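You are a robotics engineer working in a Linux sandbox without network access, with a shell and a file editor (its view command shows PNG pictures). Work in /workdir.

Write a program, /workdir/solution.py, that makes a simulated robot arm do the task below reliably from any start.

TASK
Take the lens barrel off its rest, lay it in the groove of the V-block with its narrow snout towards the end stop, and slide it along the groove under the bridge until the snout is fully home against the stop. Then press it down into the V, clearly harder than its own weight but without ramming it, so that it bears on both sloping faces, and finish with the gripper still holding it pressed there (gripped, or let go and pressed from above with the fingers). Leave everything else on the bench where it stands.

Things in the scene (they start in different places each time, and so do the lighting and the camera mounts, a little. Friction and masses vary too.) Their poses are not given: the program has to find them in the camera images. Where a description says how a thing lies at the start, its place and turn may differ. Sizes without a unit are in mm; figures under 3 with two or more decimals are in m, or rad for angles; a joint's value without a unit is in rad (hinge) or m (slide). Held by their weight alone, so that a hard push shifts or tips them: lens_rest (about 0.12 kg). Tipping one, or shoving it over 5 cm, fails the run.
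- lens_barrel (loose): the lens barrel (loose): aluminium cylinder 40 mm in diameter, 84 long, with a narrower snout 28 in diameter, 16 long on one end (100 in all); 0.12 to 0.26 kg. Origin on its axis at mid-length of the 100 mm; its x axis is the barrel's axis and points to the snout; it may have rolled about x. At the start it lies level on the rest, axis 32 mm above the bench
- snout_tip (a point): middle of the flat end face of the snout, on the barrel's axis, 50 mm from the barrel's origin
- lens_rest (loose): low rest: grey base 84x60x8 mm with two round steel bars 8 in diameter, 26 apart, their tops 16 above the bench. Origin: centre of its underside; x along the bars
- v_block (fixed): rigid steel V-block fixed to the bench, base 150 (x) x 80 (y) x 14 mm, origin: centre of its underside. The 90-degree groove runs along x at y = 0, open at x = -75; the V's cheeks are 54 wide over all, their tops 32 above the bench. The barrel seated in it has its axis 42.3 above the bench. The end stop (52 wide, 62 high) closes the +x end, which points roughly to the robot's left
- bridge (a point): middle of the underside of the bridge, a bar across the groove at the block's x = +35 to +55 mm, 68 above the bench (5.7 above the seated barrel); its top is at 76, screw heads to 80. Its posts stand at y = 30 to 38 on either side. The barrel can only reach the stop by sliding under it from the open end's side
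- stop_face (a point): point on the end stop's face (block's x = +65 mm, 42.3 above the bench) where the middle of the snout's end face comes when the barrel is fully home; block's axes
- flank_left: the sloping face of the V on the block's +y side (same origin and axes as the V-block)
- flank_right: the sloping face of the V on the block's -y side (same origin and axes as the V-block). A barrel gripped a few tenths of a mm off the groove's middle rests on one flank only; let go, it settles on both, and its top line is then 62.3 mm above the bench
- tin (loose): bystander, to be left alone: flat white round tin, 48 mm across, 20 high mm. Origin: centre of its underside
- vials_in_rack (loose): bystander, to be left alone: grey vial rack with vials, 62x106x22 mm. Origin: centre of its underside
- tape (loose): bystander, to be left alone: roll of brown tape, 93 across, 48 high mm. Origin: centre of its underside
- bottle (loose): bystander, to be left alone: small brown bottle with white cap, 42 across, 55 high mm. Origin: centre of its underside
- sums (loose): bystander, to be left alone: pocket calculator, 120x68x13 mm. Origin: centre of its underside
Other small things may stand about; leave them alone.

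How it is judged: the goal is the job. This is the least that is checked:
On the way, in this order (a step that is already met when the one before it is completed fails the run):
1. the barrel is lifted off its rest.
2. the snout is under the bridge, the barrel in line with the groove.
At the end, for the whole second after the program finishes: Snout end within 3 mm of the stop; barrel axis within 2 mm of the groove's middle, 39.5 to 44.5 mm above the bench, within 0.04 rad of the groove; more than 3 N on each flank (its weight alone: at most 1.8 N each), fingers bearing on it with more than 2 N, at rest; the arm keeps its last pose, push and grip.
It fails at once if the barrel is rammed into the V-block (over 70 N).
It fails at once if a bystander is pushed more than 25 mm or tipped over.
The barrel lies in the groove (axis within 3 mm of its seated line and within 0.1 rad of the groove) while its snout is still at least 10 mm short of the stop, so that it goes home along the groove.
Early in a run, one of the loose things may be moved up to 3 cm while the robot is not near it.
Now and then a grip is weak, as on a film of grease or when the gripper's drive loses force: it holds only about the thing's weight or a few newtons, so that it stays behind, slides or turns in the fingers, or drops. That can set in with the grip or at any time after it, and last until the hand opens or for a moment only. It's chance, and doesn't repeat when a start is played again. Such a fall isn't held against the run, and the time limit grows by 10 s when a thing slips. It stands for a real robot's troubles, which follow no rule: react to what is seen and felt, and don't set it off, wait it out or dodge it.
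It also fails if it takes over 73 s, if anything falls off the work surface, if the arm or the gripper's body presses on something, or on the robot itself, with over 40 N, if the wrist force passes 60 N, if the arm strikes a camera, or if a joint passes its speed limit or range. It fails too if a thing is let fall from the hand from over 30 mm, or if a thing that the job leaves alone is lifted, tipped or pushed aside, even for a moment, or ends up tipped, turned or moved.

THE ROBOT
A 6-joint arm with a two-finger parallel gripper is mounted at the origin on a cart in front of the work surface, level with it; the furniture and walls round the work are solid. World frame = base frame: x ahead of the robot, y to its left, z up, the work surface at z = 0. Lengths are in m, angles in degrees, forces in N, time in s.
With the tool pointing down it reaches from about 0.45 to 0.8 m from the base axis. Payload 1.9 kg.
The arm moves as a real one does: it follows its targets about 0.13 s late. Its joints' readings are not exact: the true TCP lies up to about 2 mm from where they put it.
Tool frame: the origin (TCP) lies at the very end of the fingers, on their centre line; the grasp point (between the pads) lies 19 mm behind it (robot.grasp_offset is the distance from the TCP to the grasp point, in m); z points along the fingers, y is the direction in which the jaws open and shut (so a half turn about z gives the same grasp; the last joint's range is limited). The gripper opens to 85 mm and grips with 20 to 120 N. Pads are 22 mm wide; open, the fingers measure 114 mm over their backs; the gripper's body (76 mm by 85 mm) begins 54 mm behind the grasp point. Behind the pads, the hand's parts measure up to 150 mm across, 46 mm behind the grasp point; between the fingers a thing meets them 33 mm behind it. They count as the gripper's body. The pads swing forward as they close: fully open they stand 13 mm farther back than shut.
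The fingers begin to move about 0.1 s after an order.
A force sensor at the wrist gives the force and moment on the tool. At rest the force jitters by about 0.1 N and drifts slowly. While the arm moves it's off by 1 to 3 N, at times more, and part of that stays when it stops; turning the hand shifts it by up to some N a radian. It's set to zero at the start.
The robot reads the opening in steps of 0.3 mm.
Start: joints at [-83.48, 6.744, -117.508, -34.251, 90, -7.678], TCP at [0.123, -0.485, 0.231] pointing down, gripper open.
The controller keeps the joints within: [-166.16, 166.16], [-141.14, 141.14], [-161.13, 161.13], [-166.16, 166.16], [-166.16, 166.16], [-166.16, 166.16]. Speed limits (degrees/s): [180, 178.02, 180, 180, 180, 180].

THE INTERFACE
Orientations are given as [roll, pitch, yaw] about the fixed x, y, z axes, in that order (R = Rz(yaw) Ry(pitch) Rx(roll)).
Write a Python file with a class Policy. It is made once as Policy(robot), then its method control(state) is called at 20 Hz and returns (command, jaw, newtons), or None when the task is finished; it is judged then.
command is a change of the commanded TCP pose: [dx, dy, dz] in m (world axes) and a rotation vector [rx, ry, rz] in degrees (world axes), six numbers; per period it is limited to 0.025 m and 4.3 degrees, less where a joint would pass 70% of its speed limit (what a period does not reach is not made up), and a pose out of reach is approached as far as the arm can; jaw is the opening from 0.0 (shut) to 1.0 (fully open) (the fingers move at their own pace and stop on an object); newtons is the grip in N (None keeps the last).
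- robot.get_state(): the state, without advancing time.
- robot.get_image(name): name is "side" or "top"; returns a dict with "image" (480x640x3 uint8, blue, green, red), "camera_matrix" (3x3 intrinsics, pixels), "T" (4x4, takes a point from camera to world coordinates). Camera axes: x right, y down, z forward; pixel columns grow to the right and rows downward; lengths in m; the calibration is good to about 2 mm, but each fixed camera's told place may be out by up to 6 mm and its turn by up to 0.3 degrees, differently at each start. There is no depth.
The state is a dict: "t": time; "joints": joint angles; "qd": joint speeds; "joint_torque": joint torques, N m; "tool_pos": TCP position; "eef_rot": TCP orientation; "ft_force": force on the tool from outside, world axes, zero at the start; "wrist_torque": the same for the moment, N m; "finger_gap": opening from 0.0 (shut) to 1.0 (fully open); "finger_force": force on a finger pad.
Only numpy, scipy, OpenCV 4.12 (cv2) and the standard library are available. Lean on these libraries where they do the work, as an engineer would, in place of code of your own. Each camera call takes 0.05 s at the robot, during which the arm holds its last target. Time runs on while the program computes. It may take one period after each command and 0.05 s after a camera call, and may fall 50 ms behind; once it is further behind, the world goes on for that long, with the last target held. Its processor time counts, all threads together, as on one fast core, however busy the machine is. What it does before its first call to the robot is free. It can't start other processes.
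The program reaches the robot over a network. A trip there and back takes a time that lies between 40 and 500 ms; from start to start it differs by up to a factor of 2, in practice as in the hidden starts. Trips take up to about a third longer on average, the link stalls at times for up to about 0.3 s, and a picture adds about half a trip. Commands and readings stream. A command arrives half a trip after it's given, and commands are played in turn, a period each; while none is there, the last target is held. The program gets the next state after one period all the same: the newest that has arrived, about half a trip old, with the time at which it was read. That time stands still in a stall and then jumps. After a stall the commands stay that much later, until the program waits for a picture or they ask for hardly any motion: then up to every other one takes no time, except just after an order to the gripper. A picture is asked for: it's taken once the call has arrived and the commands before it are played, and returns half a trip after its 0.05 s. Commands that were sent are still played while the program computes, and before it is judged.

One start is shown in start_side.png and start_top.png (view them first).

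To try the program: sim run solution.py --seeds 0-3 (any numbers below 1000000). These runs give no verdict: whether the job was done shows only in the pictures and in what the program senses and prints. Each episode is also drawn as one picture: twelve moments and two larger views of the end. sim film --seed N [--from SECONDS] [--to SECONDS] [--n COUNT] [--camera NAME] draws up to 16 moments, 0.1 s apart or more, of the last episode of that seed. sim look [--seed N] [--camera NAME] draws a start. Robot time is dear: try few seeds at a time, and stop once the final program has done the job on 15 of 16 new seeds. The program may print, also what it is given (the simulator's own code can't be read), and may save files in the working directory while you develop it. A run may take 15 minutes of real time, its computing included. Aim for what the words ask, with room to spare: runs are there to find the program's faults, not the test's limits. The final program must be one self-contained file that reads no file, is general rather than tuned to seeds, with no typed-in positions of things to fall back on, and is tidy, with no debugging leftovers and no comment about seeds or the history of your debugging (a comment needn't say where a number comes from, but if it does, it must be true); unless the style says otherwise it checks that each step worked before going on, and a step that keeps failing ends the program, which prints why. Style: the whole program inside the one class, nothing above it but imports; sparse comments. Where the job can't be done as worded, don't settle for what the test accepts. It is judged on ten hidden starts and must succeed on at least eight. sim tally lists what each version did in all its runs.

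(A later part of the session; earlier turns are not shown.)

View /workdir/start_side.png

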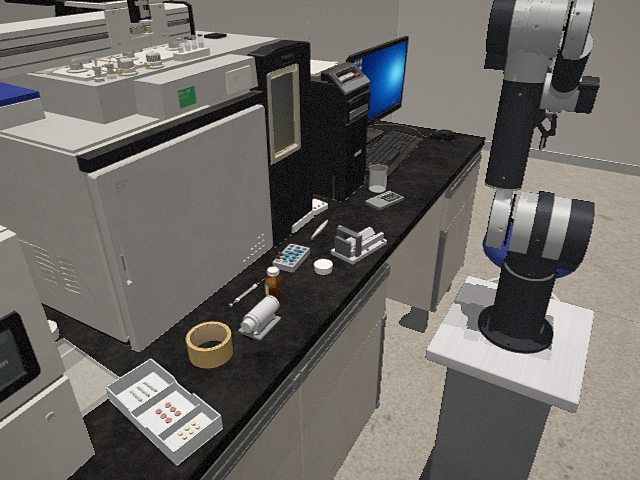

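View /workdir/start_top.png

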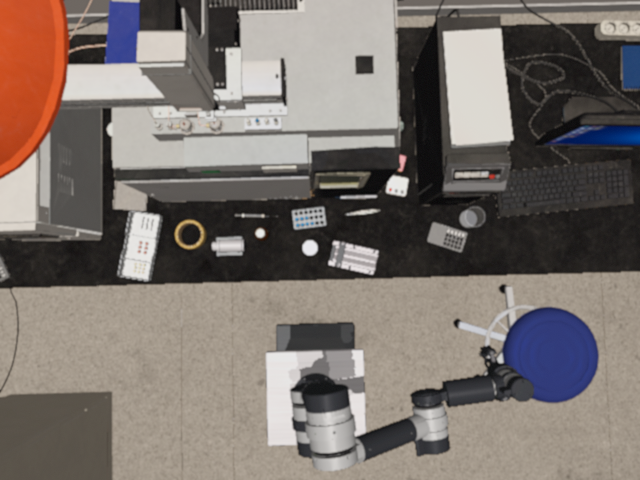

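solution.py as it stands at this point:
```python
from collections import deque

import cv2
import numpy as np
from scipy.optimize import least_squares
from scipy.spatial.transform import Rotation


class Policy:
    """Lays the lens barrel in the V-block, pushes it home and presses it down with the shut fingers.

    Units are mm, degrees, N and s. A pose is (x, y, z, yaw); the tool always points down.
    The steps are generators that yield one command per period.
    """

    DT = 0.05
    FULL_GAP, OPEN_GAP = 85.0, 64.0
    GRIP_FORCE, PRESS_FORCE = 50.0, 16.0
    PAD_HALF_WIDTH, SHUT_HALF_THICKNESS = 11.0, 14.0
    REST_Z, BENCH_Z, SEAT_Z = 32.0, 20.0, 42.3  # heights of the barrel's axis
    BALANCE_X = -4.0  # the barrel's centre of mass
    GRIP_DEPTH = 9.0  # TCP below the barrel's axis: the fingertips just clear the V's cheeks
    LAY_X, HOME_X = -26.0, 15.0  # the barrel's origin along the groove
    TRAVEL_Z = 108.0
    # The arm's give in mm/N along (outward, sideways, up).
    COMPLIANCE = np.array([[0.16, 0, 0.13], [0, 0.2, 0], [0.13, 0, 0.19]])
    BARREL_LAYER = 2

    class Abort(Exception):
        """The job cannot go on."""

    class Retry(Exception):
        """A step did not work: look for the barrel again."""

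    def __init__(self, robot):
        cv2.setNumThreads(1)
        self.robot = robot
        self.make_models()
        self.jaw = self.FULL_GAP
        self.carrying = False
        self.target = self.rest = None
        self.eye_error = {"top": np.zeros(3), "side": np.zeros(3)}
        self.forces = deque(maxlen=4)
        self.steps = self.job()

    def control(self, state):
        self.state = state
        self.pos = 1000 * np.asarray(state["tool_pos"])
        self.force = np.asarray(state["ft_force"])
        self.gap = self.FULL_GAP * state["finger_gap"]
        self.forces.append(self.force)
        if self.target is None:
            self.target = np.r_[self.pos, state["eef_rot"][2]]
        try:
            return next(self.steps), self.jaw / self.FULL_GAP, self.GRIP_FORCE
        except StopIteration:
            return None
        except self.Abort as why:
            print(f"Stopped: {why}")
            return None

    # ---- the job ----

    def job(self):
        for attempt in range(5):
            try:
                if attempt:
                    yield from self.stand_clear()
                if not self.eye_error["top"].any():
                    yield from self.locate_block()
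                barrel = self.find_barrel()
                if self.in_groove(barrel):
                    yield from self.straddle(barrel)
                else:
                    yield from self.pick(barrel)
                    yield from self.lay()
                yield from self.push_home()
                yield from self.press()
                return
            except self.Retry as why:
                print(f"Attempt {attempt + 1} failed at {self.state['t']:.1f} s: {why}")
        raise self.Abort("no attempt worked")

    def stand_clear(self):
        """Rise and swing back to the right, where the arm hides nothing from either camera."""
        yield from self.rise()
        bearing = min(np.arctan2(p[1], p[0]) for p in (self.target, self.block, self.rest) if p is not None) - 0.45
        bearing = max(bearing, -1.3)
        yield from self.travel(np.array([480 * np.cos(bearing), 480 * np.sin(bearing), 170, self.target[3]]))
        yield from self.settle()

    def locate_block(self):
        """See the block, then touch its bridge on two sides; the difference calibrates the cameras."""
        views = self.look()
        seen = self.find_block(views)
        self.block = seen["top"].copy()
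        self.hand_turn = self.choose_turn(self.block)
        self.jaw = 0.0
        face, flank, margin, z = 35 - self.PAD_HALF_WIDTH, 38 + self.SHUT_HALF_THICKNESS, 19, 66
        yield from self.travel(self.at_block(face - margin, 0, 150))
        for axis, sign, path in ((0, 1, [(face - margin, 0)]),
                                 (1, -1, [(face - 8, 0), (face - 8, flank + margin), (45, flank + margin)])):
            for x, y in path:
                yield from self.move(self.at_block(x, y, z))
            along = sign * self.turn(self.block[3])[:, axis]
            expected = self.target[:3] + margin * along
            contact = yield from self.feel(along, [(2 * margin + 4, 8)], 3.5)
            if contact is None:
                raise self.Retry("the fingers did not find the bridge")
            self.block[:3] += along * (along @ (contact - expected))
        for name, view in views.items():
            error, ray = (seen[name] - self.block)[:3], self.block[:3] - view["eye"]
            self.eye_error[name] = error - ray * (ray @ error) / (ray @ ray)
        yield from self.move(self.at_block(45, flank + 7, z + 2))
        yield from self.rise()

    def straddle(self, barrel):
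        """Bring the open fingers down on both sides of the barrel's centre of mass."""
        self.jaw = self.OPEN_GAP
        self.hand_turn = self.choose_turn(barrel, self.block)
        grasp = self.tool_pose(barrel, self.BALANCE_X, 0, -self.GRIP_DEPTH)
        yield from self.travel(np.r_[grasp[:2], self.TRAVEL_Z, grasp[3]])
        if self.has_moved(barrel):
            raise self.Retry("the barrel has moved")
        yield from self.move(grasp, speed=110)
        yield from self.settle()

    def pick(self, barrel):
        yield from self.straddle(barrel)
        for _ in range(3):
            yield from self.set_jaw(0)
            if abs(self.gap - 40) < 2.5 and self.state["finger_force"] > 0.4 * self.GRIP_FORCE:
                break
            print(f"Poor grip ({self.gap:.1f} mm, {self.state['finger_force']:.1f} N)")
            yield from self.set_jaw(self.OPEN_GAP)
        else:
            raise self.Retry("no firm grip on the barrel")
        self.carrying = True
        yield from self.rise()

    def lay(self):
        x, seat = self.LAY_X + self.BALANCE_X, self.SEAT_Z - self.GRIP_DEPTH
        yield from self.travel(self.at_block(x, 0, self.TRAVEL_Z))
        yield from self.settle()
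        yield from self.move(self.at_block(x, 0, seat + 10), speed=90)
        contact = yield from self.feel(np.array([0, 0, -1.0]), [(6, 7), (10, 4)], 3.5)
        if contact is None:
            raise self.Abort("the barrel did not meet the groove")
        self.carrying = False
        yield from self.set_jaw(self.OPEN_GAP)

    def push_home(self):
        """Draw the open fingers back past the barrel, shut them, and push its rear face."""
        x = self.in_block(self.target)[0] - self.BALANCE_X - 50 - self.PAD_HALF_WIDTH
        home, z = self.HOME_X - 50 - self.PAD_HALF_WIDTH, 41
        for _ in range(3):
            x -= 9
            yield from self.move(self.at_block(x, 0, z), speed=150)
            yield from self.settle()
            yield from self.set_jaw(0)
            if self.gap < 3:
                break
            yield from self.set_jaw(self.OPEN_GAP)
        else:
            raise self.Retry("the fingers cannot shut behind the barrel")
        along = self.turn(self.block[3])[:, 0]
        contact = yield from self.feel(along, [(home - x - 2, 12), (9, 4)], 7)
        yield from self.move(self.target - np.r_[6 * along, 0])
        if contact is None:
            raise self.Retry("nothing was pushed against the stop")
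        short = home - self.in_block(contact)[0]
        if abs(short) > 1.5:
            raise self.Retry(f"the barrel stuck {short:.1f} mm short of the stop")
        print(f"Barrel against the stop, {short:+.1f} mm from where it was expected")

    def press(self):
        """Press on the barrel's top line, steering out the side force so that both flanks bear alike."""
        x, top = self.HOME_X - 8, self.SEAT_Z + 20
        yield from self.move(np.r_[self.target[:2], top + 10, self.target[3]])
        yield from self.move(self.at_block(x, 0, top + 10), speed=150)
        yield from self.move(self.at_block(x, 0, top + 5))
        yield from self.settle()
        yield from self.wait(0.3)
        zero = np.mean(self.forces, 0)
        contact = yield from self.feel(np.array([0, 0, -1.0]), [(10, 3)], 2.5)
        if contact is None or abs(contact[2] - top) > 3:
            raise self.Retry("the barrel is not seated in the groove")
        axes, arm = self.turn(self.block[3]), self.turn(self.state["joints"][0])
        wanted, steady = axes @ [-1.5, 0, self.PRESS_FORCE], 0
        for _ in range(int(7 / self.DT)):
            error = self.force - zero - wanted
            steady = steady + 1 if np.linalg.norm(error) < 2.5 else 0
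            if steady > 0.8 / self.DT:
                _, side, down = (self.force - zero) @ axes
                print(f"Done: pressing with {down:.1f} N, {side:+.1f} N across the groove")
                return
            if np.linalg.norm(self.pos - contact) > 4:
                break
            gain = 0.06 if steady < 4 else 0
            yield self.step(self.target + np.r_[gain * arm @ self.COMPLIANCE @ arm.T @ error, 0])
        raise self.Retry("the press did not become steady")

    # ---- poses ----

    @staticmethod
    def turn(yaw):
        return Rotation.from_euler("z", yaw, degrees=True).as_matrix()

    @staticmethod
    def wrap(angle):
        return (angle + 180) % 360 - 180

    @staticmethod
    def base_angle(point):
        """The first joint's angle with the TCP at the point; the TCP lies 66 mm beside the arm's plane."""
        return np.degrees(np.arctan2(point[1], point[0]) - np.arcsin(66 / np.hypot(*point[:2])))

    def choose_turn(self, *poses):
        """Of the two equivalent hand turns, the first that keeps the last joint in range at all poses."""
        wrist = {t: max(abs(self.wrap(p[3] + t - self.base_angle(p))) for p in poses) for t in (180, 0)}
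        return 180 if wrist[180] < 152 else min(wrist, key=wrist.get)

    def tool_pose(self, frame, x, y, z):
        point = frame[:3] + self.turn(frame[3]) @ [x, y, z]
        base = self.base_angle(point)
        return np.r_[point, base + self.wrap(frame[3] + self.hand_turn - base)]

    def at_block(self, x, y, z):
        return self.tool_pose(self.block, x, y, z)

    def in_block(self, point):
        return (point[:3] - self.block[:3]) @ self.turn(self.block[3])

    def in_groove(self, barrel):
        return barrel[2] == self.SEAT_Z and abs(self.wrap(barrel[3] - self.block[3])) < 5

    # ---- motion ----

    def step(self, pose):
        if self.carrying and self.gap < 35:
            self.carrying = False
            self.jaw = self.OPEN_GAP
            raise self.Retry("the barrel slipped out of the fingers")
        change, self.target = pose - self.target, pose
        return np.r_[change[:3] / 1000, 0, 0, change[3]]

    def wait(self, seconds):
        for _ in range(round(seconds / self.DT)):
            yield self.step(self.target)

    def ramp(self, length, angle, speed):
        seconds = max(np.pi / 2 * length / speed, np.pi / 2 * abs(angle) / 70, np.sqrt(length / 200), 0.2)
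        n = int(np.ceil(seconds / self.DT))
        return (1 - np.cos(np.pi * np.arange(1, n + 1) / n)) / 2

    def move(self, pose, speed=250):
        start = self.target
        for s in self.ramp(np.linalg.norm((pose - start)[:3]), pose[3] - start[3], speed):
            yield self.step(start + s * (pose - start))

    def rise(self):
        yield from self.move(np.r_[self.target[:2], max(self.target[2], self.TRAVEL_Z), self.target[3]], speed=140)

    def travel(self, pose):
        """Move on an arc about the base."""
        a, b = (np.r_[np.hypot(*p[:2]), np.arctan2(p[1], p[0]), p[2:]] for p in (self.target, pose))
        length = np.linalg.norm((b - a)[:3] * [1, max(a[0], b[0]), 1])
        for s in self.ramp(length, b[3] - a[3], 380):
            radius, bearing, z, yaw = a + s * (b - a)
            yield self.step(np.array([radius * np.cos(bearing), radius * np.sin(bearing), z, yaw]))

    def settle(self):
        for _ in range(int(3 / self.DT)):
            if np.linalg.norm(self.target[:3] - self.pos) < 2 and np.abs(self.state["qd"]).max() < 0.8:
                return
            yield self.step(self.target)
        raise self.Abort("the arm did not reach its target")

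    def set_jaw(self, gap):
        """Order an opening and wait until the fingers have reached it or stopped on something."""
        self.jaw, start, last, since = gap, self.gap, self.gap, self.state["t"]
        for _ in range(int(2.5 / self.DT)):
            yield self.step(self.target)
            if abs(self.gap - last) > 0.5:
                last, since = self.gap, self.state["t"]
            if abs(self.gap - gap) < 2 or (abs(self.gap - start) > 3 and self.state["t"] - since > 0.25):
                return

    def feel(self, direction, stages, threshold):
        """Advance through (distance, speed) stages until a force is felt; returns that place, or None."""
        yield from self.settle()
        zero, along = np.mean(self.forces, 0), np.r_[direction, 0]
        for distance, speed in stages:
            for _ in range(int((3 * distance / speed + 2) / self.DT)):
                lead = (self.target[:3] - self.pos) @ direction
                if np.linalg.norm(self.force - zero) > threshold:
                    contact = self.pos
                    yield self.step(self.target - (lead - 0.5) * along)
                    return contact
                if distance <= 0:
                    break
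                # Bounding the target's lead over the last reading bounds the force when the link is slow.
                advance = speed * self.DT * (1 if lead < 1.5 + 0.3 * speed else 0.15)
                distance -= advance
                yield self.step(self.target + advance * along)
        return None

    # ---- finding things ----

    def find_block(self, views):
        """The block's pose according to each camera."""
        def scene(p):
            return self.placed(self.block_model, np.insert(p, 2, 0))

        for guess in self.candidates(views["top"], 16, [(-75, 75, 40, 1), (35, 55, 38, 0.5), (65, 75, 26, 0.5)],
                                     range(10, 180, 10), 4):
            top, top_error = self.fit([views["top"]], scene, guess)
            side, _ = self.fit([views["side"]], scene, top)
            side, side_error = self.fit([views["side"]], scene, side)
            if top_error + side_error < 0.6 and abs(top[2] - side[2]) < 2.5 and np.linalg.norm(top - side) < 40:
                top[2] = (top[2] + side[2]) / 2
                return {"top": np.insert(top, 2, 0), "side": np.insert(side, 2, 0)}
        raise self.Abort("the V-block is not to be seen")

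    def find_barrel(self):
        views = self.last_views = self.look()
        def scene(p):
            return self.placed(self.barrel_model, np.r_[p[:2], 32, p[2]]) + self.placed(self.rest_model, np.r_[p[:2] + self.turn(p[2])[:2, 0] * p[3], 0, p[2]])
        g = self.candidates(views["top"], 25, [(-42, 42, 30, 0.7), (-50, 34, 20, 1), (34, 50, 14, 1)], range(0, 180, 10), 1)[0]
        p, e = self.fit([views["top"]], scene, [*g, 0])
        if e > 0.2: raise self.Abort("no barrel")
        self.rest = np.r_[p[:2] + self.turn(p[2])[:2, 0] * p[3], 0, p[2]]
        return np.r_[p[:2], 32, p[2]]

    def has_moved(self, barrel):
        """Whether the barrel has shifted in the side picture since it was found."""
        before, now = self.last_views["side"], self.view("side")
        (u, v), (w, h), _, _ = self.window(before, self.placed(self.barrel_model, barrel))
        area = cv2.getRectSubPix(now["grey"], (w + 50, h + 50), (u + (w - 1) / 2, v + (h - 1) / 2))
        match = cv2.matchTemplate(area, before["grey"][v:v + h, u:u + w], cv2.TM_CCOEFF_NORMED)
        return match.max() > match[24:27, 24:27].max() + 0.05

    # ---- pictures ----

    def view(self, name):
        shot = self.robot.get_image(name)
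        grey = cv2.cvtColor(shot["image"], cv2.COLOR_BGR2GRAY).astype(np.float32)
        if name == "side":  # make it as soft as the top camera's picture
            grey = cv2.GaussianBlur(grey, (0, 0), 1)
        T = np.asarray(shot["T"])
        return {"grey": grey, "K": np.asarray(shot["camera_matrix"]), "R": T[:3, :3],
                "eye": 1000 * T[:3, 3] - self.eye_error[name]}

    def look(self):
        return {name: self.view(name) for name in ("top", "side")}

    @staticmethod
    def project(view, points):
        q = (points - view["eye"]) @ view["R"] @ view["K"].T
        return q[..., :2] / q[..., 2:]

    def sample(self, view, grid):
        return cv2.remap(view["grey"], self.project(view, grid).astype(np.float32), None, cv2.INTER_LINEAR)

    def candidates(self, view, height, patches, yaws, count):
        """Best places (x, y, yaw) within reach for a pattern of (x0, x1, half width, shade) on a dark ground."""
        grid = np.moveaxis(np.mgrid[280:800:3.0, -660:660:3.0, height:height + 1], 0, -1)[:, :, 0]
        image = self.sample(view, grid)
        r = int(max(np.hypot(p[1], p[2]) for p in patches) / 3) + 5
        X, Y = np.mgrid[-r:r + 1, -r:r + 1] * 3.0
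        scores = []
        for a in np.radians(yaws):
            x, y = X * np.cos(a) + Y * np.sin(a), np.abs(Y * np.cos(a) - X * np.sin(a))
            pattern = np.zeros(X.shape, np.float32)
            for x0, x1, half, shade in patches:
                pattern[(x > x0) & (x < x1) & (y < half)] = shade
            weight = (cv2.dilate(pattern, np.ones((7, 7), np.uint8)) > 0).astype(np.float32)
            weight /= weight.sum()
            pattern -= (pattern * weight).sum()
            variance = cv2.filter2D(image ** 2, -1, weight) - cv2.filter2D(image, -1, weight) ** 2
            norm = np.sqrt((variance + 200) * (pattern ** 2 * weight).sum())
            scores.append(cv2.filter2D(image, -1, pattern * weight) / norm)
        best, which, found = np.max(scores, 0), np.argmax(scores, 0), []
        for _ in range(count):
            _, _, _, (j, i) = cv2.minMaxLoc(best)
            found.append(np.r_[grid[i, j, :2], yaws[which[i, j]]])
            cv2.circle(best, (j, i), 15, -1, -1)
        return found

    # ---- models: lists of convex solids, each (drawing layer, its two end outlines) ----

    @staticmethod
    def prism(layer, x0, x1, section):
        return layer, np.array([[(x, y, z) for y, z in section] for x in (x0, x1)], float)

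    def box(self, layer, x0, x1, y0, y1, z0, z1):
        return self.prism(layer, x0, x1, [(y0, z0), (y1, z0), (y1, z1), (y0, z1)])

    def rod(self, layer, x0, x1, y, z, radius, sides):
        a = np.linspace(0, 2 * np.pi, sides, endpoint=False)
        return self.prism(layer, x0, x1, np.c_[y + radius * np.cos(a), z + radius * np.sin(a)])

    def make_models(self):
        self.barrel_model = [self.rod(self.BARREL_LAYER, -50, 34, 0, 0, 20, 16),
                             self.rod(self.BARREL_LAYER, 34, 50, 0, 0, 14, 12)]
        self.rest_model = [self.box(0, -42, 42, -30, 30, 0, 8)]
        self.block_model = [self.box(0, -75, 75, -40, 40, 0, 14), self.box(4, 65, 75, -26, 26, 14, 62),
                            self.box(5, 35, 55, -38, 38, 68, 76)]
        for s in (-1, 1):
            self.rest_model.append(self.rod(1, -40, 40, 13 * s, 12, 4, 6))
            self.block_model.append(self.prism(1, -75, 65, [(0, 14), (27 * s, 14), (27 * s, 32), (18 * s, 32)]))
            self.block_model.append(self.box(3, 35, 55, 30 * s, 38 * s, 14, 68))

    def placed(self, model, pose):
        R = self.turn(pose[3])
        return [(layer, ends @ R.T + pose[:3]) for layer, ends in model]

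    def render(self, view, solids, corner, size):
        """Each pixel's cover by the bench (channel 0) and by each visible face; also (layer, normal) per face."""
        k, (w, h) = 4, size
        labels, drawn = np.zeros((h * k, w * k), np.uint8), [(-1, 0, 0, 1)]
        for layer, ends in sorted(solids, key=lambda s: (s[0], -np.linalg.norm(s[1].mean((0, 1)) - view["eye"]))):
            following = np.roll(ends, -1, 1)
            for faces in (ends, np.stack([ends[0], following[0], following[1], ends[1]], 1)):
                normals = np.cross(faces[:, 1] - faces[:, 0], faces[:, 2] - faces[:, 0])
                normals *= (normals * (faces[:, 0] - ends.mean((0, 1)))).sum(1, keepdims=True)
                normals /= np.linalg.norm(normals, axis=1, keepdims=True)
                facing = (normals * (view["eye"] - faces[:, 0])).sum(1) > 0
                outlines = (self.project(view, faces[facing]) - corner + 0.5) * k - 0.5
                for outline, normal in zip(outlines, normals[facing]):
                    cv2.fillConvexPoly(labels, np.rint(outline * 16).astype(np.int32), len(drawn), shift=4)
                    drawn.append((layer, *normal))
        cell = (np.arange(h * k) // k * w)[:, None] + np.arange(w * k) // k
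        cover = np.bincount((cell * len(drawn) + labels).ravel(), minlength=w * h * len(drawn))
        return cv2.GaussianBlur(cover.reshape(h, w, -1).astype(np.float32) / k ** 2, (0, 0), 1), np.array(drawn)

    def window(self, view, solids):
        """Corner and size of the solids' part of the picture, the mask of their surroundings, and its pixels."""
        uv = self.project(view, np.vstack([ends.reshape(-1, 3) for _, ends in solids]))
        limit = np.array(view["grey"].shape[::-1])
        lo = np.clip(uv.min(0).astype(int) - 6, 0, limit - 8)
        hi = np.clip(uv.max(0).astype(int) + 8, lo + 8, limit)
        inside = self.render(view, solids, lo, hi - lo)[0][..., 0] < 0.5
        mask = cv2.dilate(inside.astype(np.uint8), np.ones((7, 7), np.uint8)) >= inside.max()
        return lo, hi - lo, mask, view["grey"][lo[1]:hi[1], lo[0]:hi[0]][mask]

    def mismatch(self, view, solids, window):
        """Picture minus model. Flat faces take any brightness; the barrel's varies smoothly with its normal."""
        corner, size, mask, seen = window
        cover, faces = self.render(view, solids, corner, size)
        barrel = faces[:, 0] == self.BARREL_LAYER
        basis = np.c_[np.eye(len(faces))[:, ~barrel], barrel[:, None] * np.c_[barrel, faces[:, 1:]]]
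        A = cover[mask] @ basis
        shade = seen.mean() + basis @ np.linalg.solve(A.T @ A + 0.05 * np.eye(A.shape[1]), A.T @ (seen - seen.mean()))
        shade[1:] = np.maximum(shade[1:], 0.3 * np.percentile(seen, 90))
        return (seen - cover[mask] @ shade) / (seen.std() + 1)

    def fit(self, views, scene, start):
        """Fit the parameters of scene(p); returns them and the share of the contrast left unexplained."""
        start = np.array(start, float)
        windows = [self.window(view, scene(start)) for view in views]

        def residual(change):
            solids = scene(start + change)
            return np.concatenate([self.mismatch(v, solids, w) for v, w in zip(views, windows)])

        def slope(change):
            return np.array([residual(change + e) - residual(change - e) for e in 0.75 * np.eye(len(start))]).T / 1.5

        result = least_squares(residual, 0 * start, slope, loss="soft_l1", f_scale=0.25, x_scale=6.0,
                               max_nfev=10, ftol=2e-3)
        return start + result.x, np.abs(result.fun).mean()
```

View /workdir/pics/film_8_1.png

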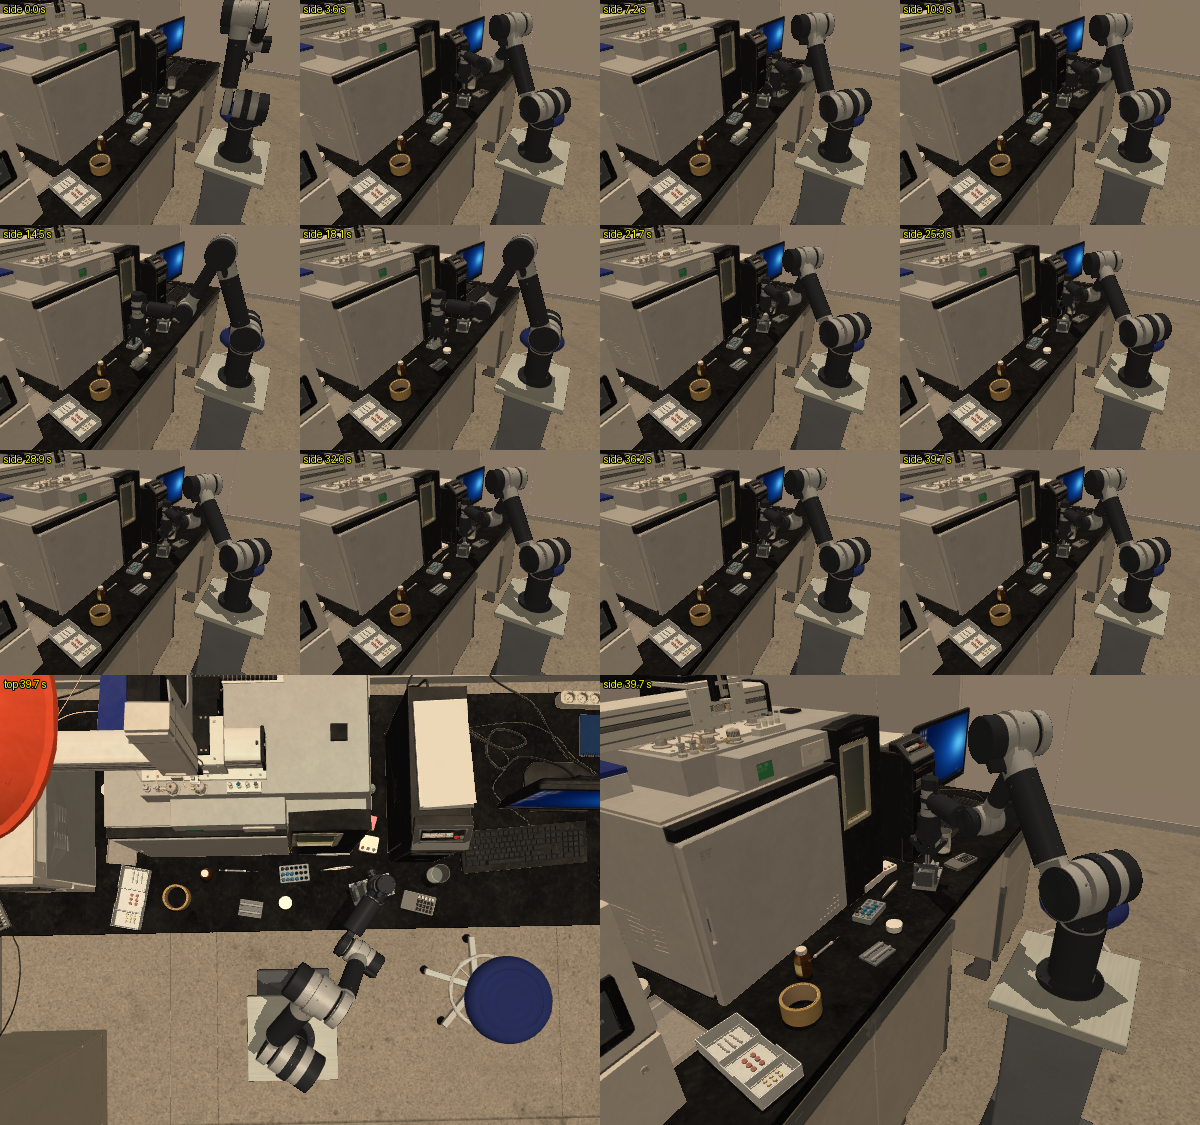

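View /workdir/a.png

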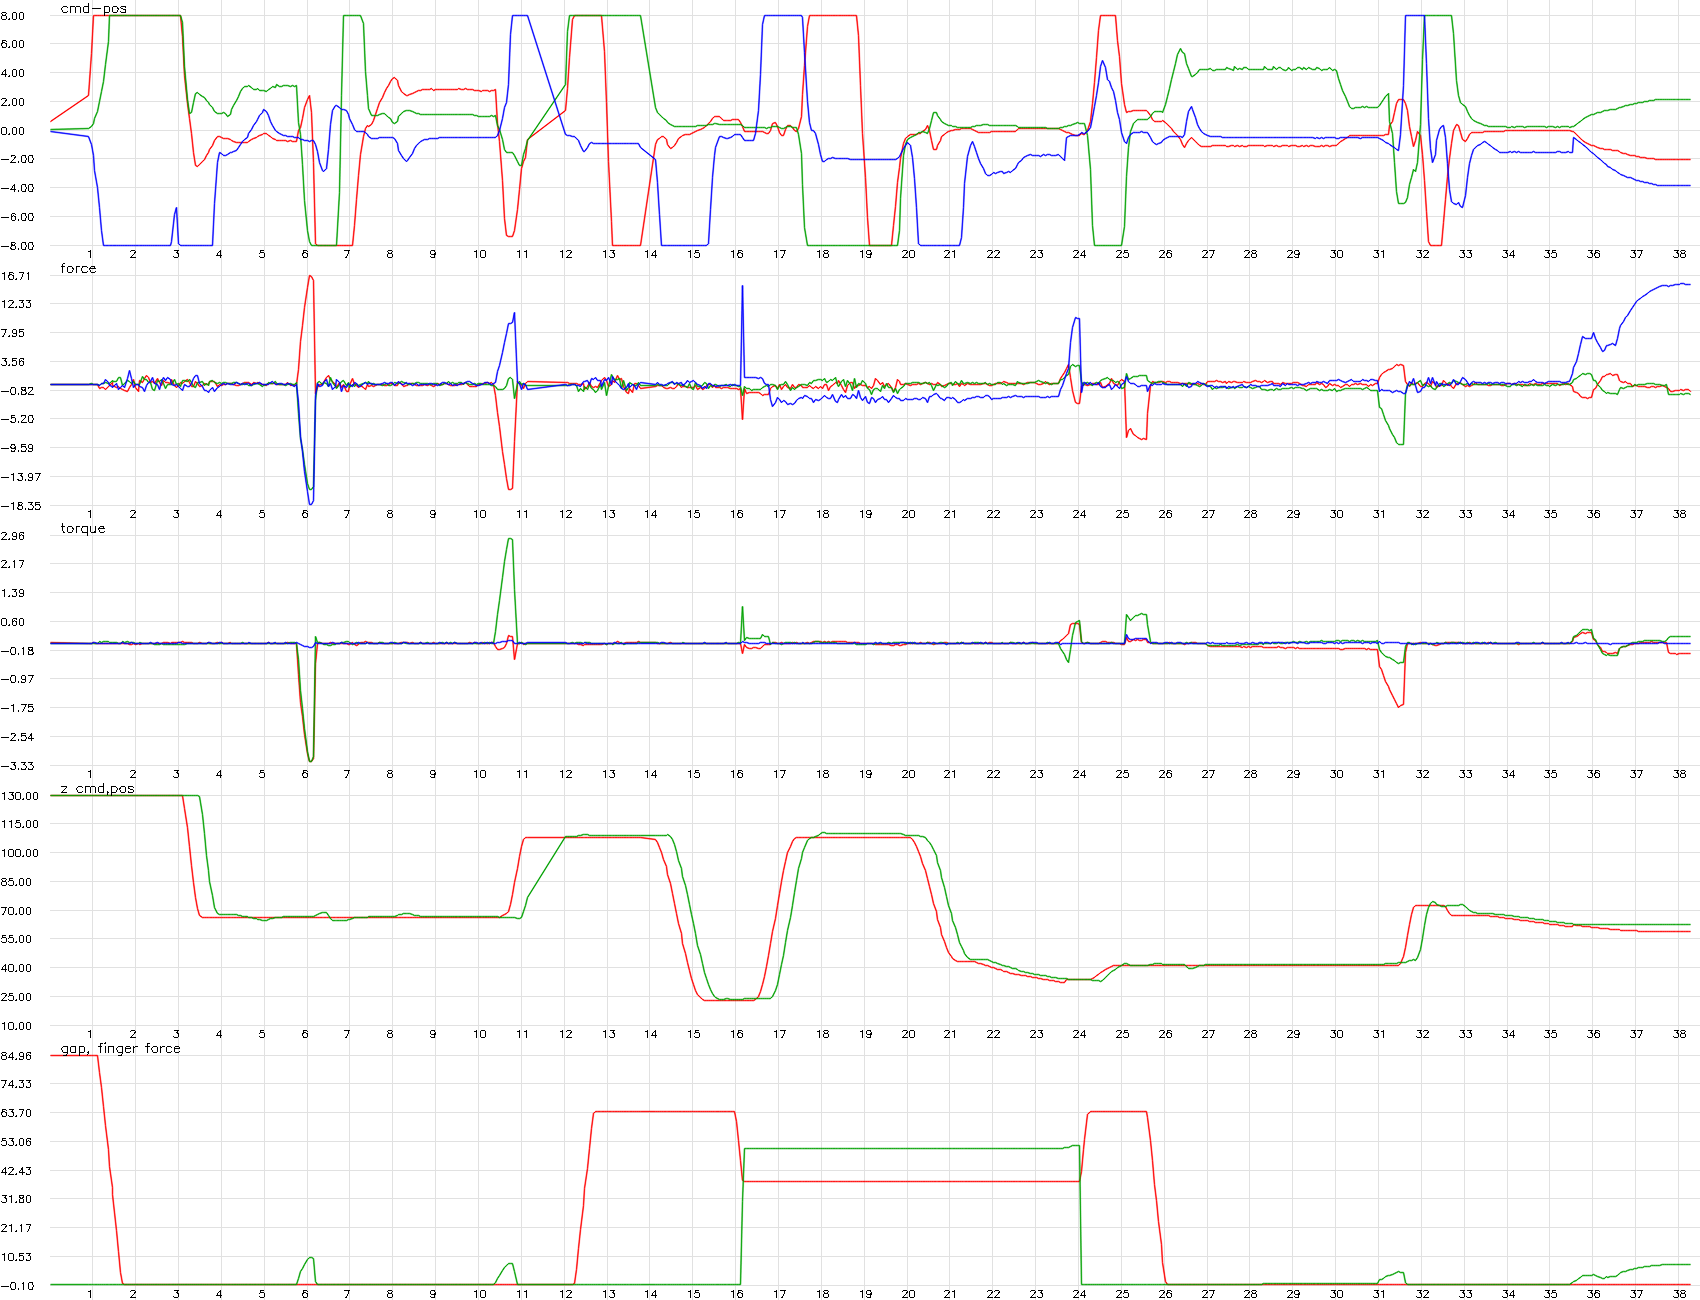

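```bash
cd /workdir; cat > ed.py <<'E'
import re
def sub(name,new,fn='solution.py'):
    s=open(fn).read()
    m=re.search(r'    def %s\(.*?(?=\n    (def |@|# ----)|\Z)'%name,s,re.S)
    s=s[:m.start()]+new.strip('\n')+'\n'+s[m.end():];open(fn,'w').write(s)
def rep(a,b,fn='solution.py'):
    s=open(fn).read();assert s.count(a)==1,(a,s.count(a));open(fn,'w').write(s.replace(a,b))
E
python3 - <<'E'
from ed import *
rep("FULL_GAP, OPEN_GAP = 85.0, 64.0","FULL_GAP, OPEN_GAP, LOOSE_GAP, HELD_GAP = 85.0, 64.0, 50.0, 38.5")
rep("""                if self.in_groove(barrel):
                    yield from self.straddle(barrel)
                else:
                    yield from self.pick(barrel)
                    yield from self.lay()
""","""                yield from self.grip(barrel)
                if not self.in_groove(barrel):
                    yield from self.lay()
                yield from self.slide()
""")
s=open('solution.py').read()
a=s.index('    def straddle');b=s.index('    def press(')
s=s[:a]+'''    def grip(self, barrel):
        """Take the barrel at its centre of mass."""
        self.jaw = self.OPEN_GAP
        self.hand_turn = self.choose_turn(barrel, self.block)
        grasp = self.tool_pose(barrel, self.BALANCE_X, 0, -self.GRIP_DEPTH)
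        yield from self.travel(np.r_[grasp[:2], self.TRAVEL_Z, grasp[3]])
        if self.has_moved(barrel):
            raise self.Retry("the barrel has moved")
        yield from self.move(grasp, speed=110)
        yield from self.settle()
        self.empty_force = np.mean(self.forces, 0)
        for _ in range(3):
            yield from self.set_jaw(0)
            if abs(self.gap - self.HELD_GAP) < 2.5 and self.state["finger_force"] > 0.4 * self.GRIP_FORCE:
                return
            print(f"Poor grip ({self.gap:.1f} mm, {self.state['finger_force']:.1f} N)")
            yield from self.set_jaw(self.OPEN_GAP)
        raise self.Retry("no firm grip on the barrel")

    def lay(self):
        """Carry the barrel to the open part of the groove and lower it until it touches."""
        x, seat = self.LAY_X + self.BALANCE_X, self.SEAT_Z - self.GRIP_DEPTH
        self.carrying = True
        yield from self.rise()
        yield from self.travel(self.at_block(x, 0, self.TRAVEL_Z))
        yield from self.wait(0.15)
        yield from self.move(self.at_block(x, 0, seat + 10), speed=90)
        contact = yield from self.feel(self.DOWN, [(6, 7), (10, 4)], 3.5)
        self.carrying = False
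        if contact is None:
            yield from self.set_jaw(self.LOOSE_GAP)
            raise self.Retry("the barrel was not felt to meet the groove")

    def slide(self):
        """Slide the gripped barrel under the bridge, bearing lightly in the V, and let go just short of the stop."""
        distance = self.HOME_X + self.BALANCE_X - 5 - self.in_block(self.target)[0]
        if distance > 2:
            yield from self.feel(self.turn(self.block[3])[:, 0], [(3, 6), (distance - 3, 12)], 9,
                                 hold=self.empty_force + [0, 0, 1])
        yield from self.set_jaw(self.LOOSE_GAP)

    def push_home(self):
        """Draw the open fingers back past the barrel, shut them, and push its rear face."""
        x = self.in_block(self.target)[0] - self.BALANCE_X - 50 - self.PAD_HALF_WIDTH
        home, z = self.HOME_X - 50 - self.PAD_HALF_WIDTH, 41
        for back in (6, 12, 12, 12):
            x -= back
            yield from self.move(self.at_block(x, 0, z), speed=150)
            yield from self.settle()
            yield from self.set_jaw(0)
            if self.gap < 3:
                break
            yield from self.set_jaw(self.LOOSE_GAP)
        else:
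            raise self.Retry("the fingers cannot shut behind the barrel")
        along = self.turn(self.block[3])[:, 0]
        contact = yield from self.feel(along, [(home - x - 2, 9), (9, 4)], 6)
        yield from self.move(self.target - np.r_[6 * along, 0])
        if contact is None:
            raise self.Retry("nothing was pushed against the stop")
        short = home - self.in_block(contact)[0]
        if abs(short) > 1.5:
            raise self.Retry(f"the barrel stuck {short:.1f} mm short of the stop")
        print(f"Barrel against the stop, {short:+.1f} mm from where it was expected")

'''+s[b:]
open('solution.py','w').write(s)
rep("self.feel(np.array([0, 0, -1.0]), [(10, 3)]","self.feel(self.DOWN, [(10, 3)]")
rep("    TRAVEL_Z = 108.0\n","    TRAVEL_Z = 108.0\n    DOWN = np.array([0, 0, -1.0])\n")
rep("""axes, arm = self.turn(self.block[3]), self.turn(self.state["joints"][0])""","axes = self.turn(self.block[3])")
rep("""            gain = 0.06 if steady < 4 else 0
            yield self.step(self.target + np.r_[gain * arm @ self.COMPLIANCE @ arm.T @ error, 0])
""","""            yield self.step(self.target + self.give_way(error) * (steady < 6))
""")
sub('travel','''
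    def travel(self, pose):
        """Move in a straight line, bowed outward where that would pass too near the base."""
        start = self.target
        middle = (start + pose) / 2 * [1, 1, 0, 0]
        bow = middle * max(450 / np.linalg.norm(middle) - 1, 0)
        for s in self.ramp(np.linalg.norm((pose - start)[:3]), pose[3] - start[3], 380):
            yield self.step(start + s * (pose - start) + 4 * s * (1 - s) * bow)
''')
sub('feel','''
    def give_way(self, excess):
        """One period's change of the target that works off an excess force."""
        arm = self.turn(self.state["joints"][0])
        return np.r_[0.06 * arm @ self.COMPLIANCE @ arm.T @ excess, 0]

    def feel(self, direction, stages, threshold, hold=None):
        """Advance through (distance, speed) stages until a force is felt; returns that place, or None.

        With hold, the force across the path is steered to that reading and only the force along it counts.
        """
        if hold is None:
            yield from self.settle()
        zero = np.mean(self.forces, 0) if hold is None else hold
        along = np.r_[direction, 0]
        across = np.eye(4) - np.outer(along, along)
        for distance, speed in stages:
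            while distance > 0:
                lead, force = (self.target[:3] - self.pos) @ direction, self.force - zero
                felt, steer = np.linalg.norm(force), 0
                if hold is not None:
                    felt = max(-force @ direction, felt / 3)
                    steer = across @ self.give_way(across[:3, :3] @ force)
                if felt > threshold:
                    contact = self.pos
                    yield self.step(self.target - (lead - 0.5) * along)
                    return contact
                # Limiting the target's lead over the last reading limits the force when the link is slow.
                advance = speed * self.DT * (1 if lead < 1.5 + 0.3 * speed else 0.15)
                distance -= advance
                yield self.step(self.target + advance * along + steer)
        return None
''')
sub('find_barrel','''
    def find_barrel(self):
        """The barrel's pose: on its rest or, after a slip, in the groove or wherever it has come to lie."""
        views = self.last_views = self.look()
        rated = []
        for search in (self.search_rest, self.search_groove, self.search_bench):
            rated += [(self.rate(views, barrel, rest), barrel, rest) for barrel, rest in search(views)]
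            error, barrel, rest = min(rated, key=lambda option: option[0])
            if error < 0.14:
                break
        if error > 0.22:
            raise self.Retry("the barrel is not to be seen")
        self.rest = rest
        return barrel

    def scene(self, barrel, rest):
        solids = self.placed(self.barrel_model, barrel)
        for model, pose in ((self.rest_model, rest), (self.block_model, self.block)):
            if pose is not None and np.linalg.norm((pose - barrel)[:2]) < 140:
                solids += self.placed(model, pose)
        return solids

    def rate(self, views, barrel, rest):
        """How much of both pictures around the barrel stays unexplained, allowing for a slight shift."""
        solids, errors = self.scene(barrel, rest), []
        for view in views.values():
            window = self.window(view, self.placed(self.barrel_model, barrel))
            shifts = [view["R"] @ [u, v, 0] for u in (-1.5, 0, 1.5) for v in (-1.5, 0, 1.5)]
            errors.append(min(np.abs(self.mismatch({**view, "eye": view["eye"] + shift}, solids, window))
                              .clip(0, 0.8).mean() for shift in shifts))
        return np.mean(errors)

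    def search_rest(self, views):
        def poses(p):
            return np.r_[p[:2], self.REST_Z, p[2]], np.r_[p[:2] + p[3] * self.turn(p[2])[:2, 0], 0, p[2]]

        pattern = [(-42, 42, 30, 0.7), (-42, 42, 20, 1), (-50, 50, 17, 1)]
        for x, y, yaw in self.candidates(views["top"], 25, pattern, range(0, 180, 10), 1):
            for flip in (0, 180):
                yield poses(self.fit([views["top"]], lambda p: self.scene(*poses(p)), [x, y, yaw + flip, 0])[0])

    def search_groove(self, views):
        def pose(x, flip):
            return self.block + np.r_[self.turn(self.block[3]) @ [x, 0, self.SEAT_Z], flip]

        def error(barrel):
            return sum(np.abs(self.mismatch(view, self.scene(barrel, None), window)).mean()
                       for view, window in zip(views.values(), windows))

        span = self.placed([self.rod(0, -125, 65, 0, self.SEAT_Z, 20, 12)], self.block)
        windows = [self.window(view, span) for view in views.values()]
        for flip in (0, 180):
            yield min((pose(x, flip) for x in np.arange(self.HOME_X, -75, -4)), key=error), self.rest

    def search_bench(self, views):
        pattern = [(-42, 42, 20, 1), (-50, 50, 17, 1)]
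        for x, y, yaw in self.candidates(views["top"], 25, pattern, range(0, 180, 10), 3):
            for flip in (0, 180):
                guess = np.array([x, y, self.BENCH_Z, yaw + flip])
                yield self.fit(views.values(), lambda p: self.scene(p, self.rest), guess,
                               self.placed(self.barrel_model, guess))[0], self.rest
''')
rep("def fit(self, views, scene, start):","def fit(self, views, scene, start, focus=None):")
rep("self.window(view, scene(start))","self.window(view, focus or scene(start))")
E
cat >> hook.py <<'E'
    def rate(s,v,b,r):
        e=super().rate(v,b,r); print('   rate',b,'%.3f'%e); return e
E
cat > drop.py <<'E'
_B2=Policy
class Policy(_B2):
    """test only: lets go once, to exercise the recovery"""
    def control(s,st):
        if s.carrying and not hasattr(s,'dropped'):
            s.k=getattr(s,'k',0)+1
            if s.k>=DROPS.get(s.id,8+int(s.id)%60): s.dropped=1; s.until=st['t']+.5; print('drop at',s.k,s.target)
        r=super().control(st)
        if r is not None and st['t']<getattr(s,'until',0): r=(r[0],.5,r[2])
        return r
E
(cat solution.py hook.py drop.py; echo "DROPS={'427945':36,'427722':10,'413993':66,'429244':999}") > dev2.py; sim run dev2.py --seeds 0-3
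```

```text
seed 0: ran (37.09 s, 6.41 s of it while the program computed)
  peaks (forces smoothed over 0.04 s; joint_speed as a share of its limit): {'wrist_N': 20.13, 'joint_speed': 0.39}
  printed:
    id 427945
    block {'top': array([501.34, 138.23,   0.  ,  73.19]), 'side': array([489.8 , 150.48,   0.  ,  72.99])}
    7.9 feel [23.05 -0.15 66.45]
    11.8 feel [44.85 56.14 66.31]
       rate [ 445.9  -136.25   32.     95.24] 0.085
       rate [ 446.03 -137.27   32.    275.15] 0.157
    12.5 barrel [ 445.9  -136.25   32.     95.24] eye {'top': array([ 4.23, -0.3 ,  0.14]), 'side': array([-2.11,  4.53, -6.68])}
    17.8 grip 39.4 8.5 [ 0.3  -0.5  -0.44]
    Poor grip (39.4 mm, 8.5 N)
    19.0 grip 38.2 50.3 [-2.89  1.32 10.03]
    drop at 36 [ 479.5    56.88  108.   -102.15]
    Attempt 1 failed at 21.7 s: the barrel slipped out of the fingers
       rate [ 444.93 -130.91   32.     95.08] 0.285
       rate [ 446.07 -144.19   32.    274.71] 0.274
       rate [501.44 152.88  42.3   73.19] 0.244
       rate [496.81 137.57  42.3  253.19] 0.254
       rate [404.62 317.53  14.42   4.84] 0.222
       rate [401.16 317.    13.92 184.72] 0.302
       rate [ 675.66 -498.52   10.19   89.8 ] 0.425
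       rate [ 674.46 -498.29   12.86  268.94] 0.406
       rate [ 676.52 -590.71   13.24   90.42] 0.430
       rate [ 675.91 -590.09   17.21  269.74] 0.414
    Attempt 2 failed at 24.3 s: the barrel is not to be seen
       rate [ 444.92 -131.17   32.     94.98] 0.283
       rate [ 446.04 -143.93   32.    274.73] 0.273
       rate [501.44 152.88  42.3   73.19] 0.244
       rate [496.81 137.57  42.3  253.19] 0.254
       rate [397.52 347.47  22.64   4.61] 0.245
       rate [394.11 346.91  22.49 184.17] 0.306
       rate [ 672.36 -497.56   15.64   89.55] 0.405
       rate [ 674.3  -497.18   15.24  269.22] 0.399
       rate [ 676.39 -589.84   14.93   90.41] 0.431
       rate [ 675.18 -588.18   22.78  269.88] 0.416
    Attempt 3 failed at 28.2 s: the barrel is not to be seen
       rate [ 444.98 -130.29   32.     94.72] 0.284
       rate [ 446.03 -143.68   32.    274.87] 0.274
       rate [501.44 152.88  42.3   73.19] 0.244
       rate [496.81 137.57  42.3  253.19] 0.254
       rate [397.51 347.47  22.65   4.6 ] 0.244
       rate [393.85 347.3   22.74 184.32] 0.310
       rate [ 676.16 -499.82    4.61   90.34] 0.391
       rate [ 675.92 -499.89    5.15  269.18] 0.383
       rate [ 676.37 -589.99   15.11   90.01] 0.428
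       rate [ 675.43 -589.42   18.83  269.18] 0.418
    Attempt 4 failed at 31.4 s: the barrel is not to be seen
       rate [ 444.88 -129.91   32.     94.86] 0.282
       rate [ 446.06 -144.2    32.    274.7 ] 0.275
       rate [501.44 152.88  42.3   73.19] 0.244
       rate [496.81 137.57  42.3  253.19] 0.254
       rate [397.46 347.54  22.72   4.59] 0.245
       rate [393.68 347.38  22.93 184.07] 0.313
       rate [ 674.12 -497.52   15.84   90.03] 0.397
       rate [ 674.21 -498.68   11.56  268.89] 0.390
       rate [ 676.58 -590.9    12.69   90.14] 0.425
       rate [ 676.23 -590.21   16.12  269.75] 0.413
    Attempt 5 failed at 33.9 s: the barrel is not to be seen
    Stopped: no attempt worked
seed 1: ran (40.68 s, 3.36 s of it while the program computed)
  peaks (forces smoothed over 0.04 s; joint_speed as a share of its limit): {'wrist_N': 29.33, 'joint_speed': 0.38}
  printed:
    id 427722
    block {'top': array([ 518.69, -282.52,    0.  ,  105.16]), 'side': array([ 521.13, -295.31,    0.  ,  105.28])}
    5.6 feel [14.85  0.1  66.62]
    10.2 feel [44.76 50.12 66.35]
       rate [460.15 136.31  32.    80.28] 0.169
       rate [459.86 134.64  32.   260.04] 0.214
       rate [ 528.38 -311.13   42.3   105.16] 0.248
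       rate [ 528.38 -311.13   42.3   285.16] 0.263
       rate [461.42 134.55  28.88  80.98] 0.308
       rate [459.69 131.82  29.54 261.55] 0.346
       rate [ 670.66 -493.     15.35   90.36] 0.377
       rate [ 674.29 -496.91    8.89  269.85] 0.397
       rate [ 667.78 -577.59   36.97   89.58] 0.411
       rate [ 666.7  -583.23   27.56  269.73] 0.386
    10.9 barrel [460.15 136.31  32.    80.28] eye {'top': array([-4.13,  8.12, -1.44]), 'side': array([-2.83, -2.16,  1.39])}
    17.3 grip 38.2 50.8 [-0.31 -0.97  3.45]
    drop at 10 [459.48 132.37  65.5  -99.72]
    Attempt 1 failed at 18.7 s: the barrel slipped out of the fingers
       rate [461.05 142.59  32.    79.59] 0.353
       rate [459.   130.89  32.   259.67] 0.362
       rate [ 528.38 -311.13   42.3   105.16] 0.190
       rate [ 528.38 -311.13   42.3   285.16] 0.185
       rate [628.85  86.82  20.99  90.04] 0.308
       rate [628.34  84.32  24.92 267.61] 0.356
       rate [ 670.42 -492.94   14.36   90.81] 0.377
       rate [ 671.36 -494.76   18.55  269.04] 0.393
       rate [ 676.42 -584.1    18.68   90.2 ] 0.409
       rate [ 670.91 -583.69   18.76  268.47] 0.408
    21.5 barrel [ 528.38 -311.13   42.3   285.16] eye {'top': array([-4.13,  8.12, -1.44]), 'side': array([-2.83, -2.16,  1.39])}
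    Poor grip (1.2 mm, 0.0 N)
    Poor grip (1.2 mm, 0.0 N)
    Poor grip (1.2 mm, 0.0 N)
    Attempt 2 failed at 34.2 s: no firm grip on the barrel
    Stopped: the arm did not reach its target
seed 2: ran (38.19 s, 1.99 s of it while the program computed)
  peaks (forces smoothed over 0.04 s; joint_speed as a share of its limit): {'wrist_N': 23.11, 'joint_speed': 0.34}
  printed:
    id 413993
    block {'top': array([477.23, 214.73,   0.  ,  75.99]), 'side': array([476.06, 220.31,   0.  ,  75.96])}
    7.3 feel [18.85 -0.11 66.47]
    11.1 feel [44.8  57.29 66.38]
       rate [ 504.71 -163.97   32.     61.25] 0.154
       rate [ 504.75 -165.     32.    242.05] 0.191
       rate [474.48 225.56  42.3   75.99] 0.410
       rate [474.48 225.56  42.3  255.99] 0.401
       rate [ 505.4  -162.14   21.98   59.46] 0.375
       rate [ 504.05 -164.48   20.58  239.93] 0.390
       rate [ 678.53 -496.26    1.31   90.81] 0.436
       rate [ 680.25 -500.16   -7.09  270.18] 0.432
       rate [ 678.99 -583.56   21.79   90.37] 0.422
       rate [ 679.28 -583.29   23.35  270.36] 0.395
    11.8 barrel [ 504.71 -163.97   32.     61.25] eye {'top': array([6.36, 3.63, 0.67]), 'side': array([ 6.78,  7.05, -2.27])}
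    18.3 grip 38.2 51.2 [-1.2   0.48  7.84]
    drop at 66 [ 463.59  181.9    69.07 -104.01]
    22.6 feel [-29.64   0.17  44.41]
    25.9 feel None
    29.9 feel [-45.95  -0.07  41.49]
    Barrel against the stop, -0.0 mm from where it was expected
    34.5 feel [ 6.98 -0.06 62.61]
    Done: pressing with 16.3 N, +1.6 N across the groove
seed 3: ran (42.37 s, 1.79 s of it while the program computed)
  peaks (forces smoothed over 0.04 s; joint_speed as a share of its limit): {'wrist_N': 26.0, 'joint_speed': 0.34}
  printed:
    id 429244
    block {'top': array([ 491.24, -169.76,    0.  ,   92.79]), 'side': array([ 495.6 , -172.63,    0.  ,   92.88])}
    8.0 feel [32.    0.   66.58]
    12.5 feel [44.8  51.77 66.32]
       rate [504.57 104.37  32.    76.44] 0.152
       rate [504.51 102.62  32.   256.47] 0.212
       rate [ 492.1  -182.73   42.3    92.79] 0.299
       rate [ 490.35 -146.78   42.3   272.79] 0.281
       rate [503.21 106.09  31.15  77.01] 0.349
       rate [498.26 103.87  31.01 259.54] 0.392
       rate [ 678.33 -488.6    16.56   89.92] 0.381
       rate [ 677.07 -490.07   16.66  269.56] 0.382
       rate [ 676.83 -582.06   22.94   90.8 ] 0.376
       rate [ 671.93 -582.5    22.19  268.98] 0.330
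    13.2 barrel [504.57 104.37  32.    76.44] eye {'top': array([ 0.14, -7.96,  0.59]), 'side': array([ 0.61, -3.18,  5.18])}
    18.9 grip 38.2 50.3 [-0.24 -0.35  2.93]
    24.9 feel [-30.26   0.05  34.02]
    25.2 feel [-30.49  -0.08  33.93]
    33.5 feel [-45.91   0.02  41.74]
    Barrel against the stop, -0.1 mm from where it was expected
    37.9 feel [ 6.86 -0.16 62.59]
    Done: pressing with 16.4 N, +0.6 N across the groove
seed 0 drawn, picture: /workdir/pics/film_12_0.png
seed 1 drawn, picture: /workdir/pics/film_12_1.png
seed 2 drawn, picture: /workdir/pics/film_12_2.png
seed 3 drawn, picture: /workdir/pics/film_12_3.png
4 run
```

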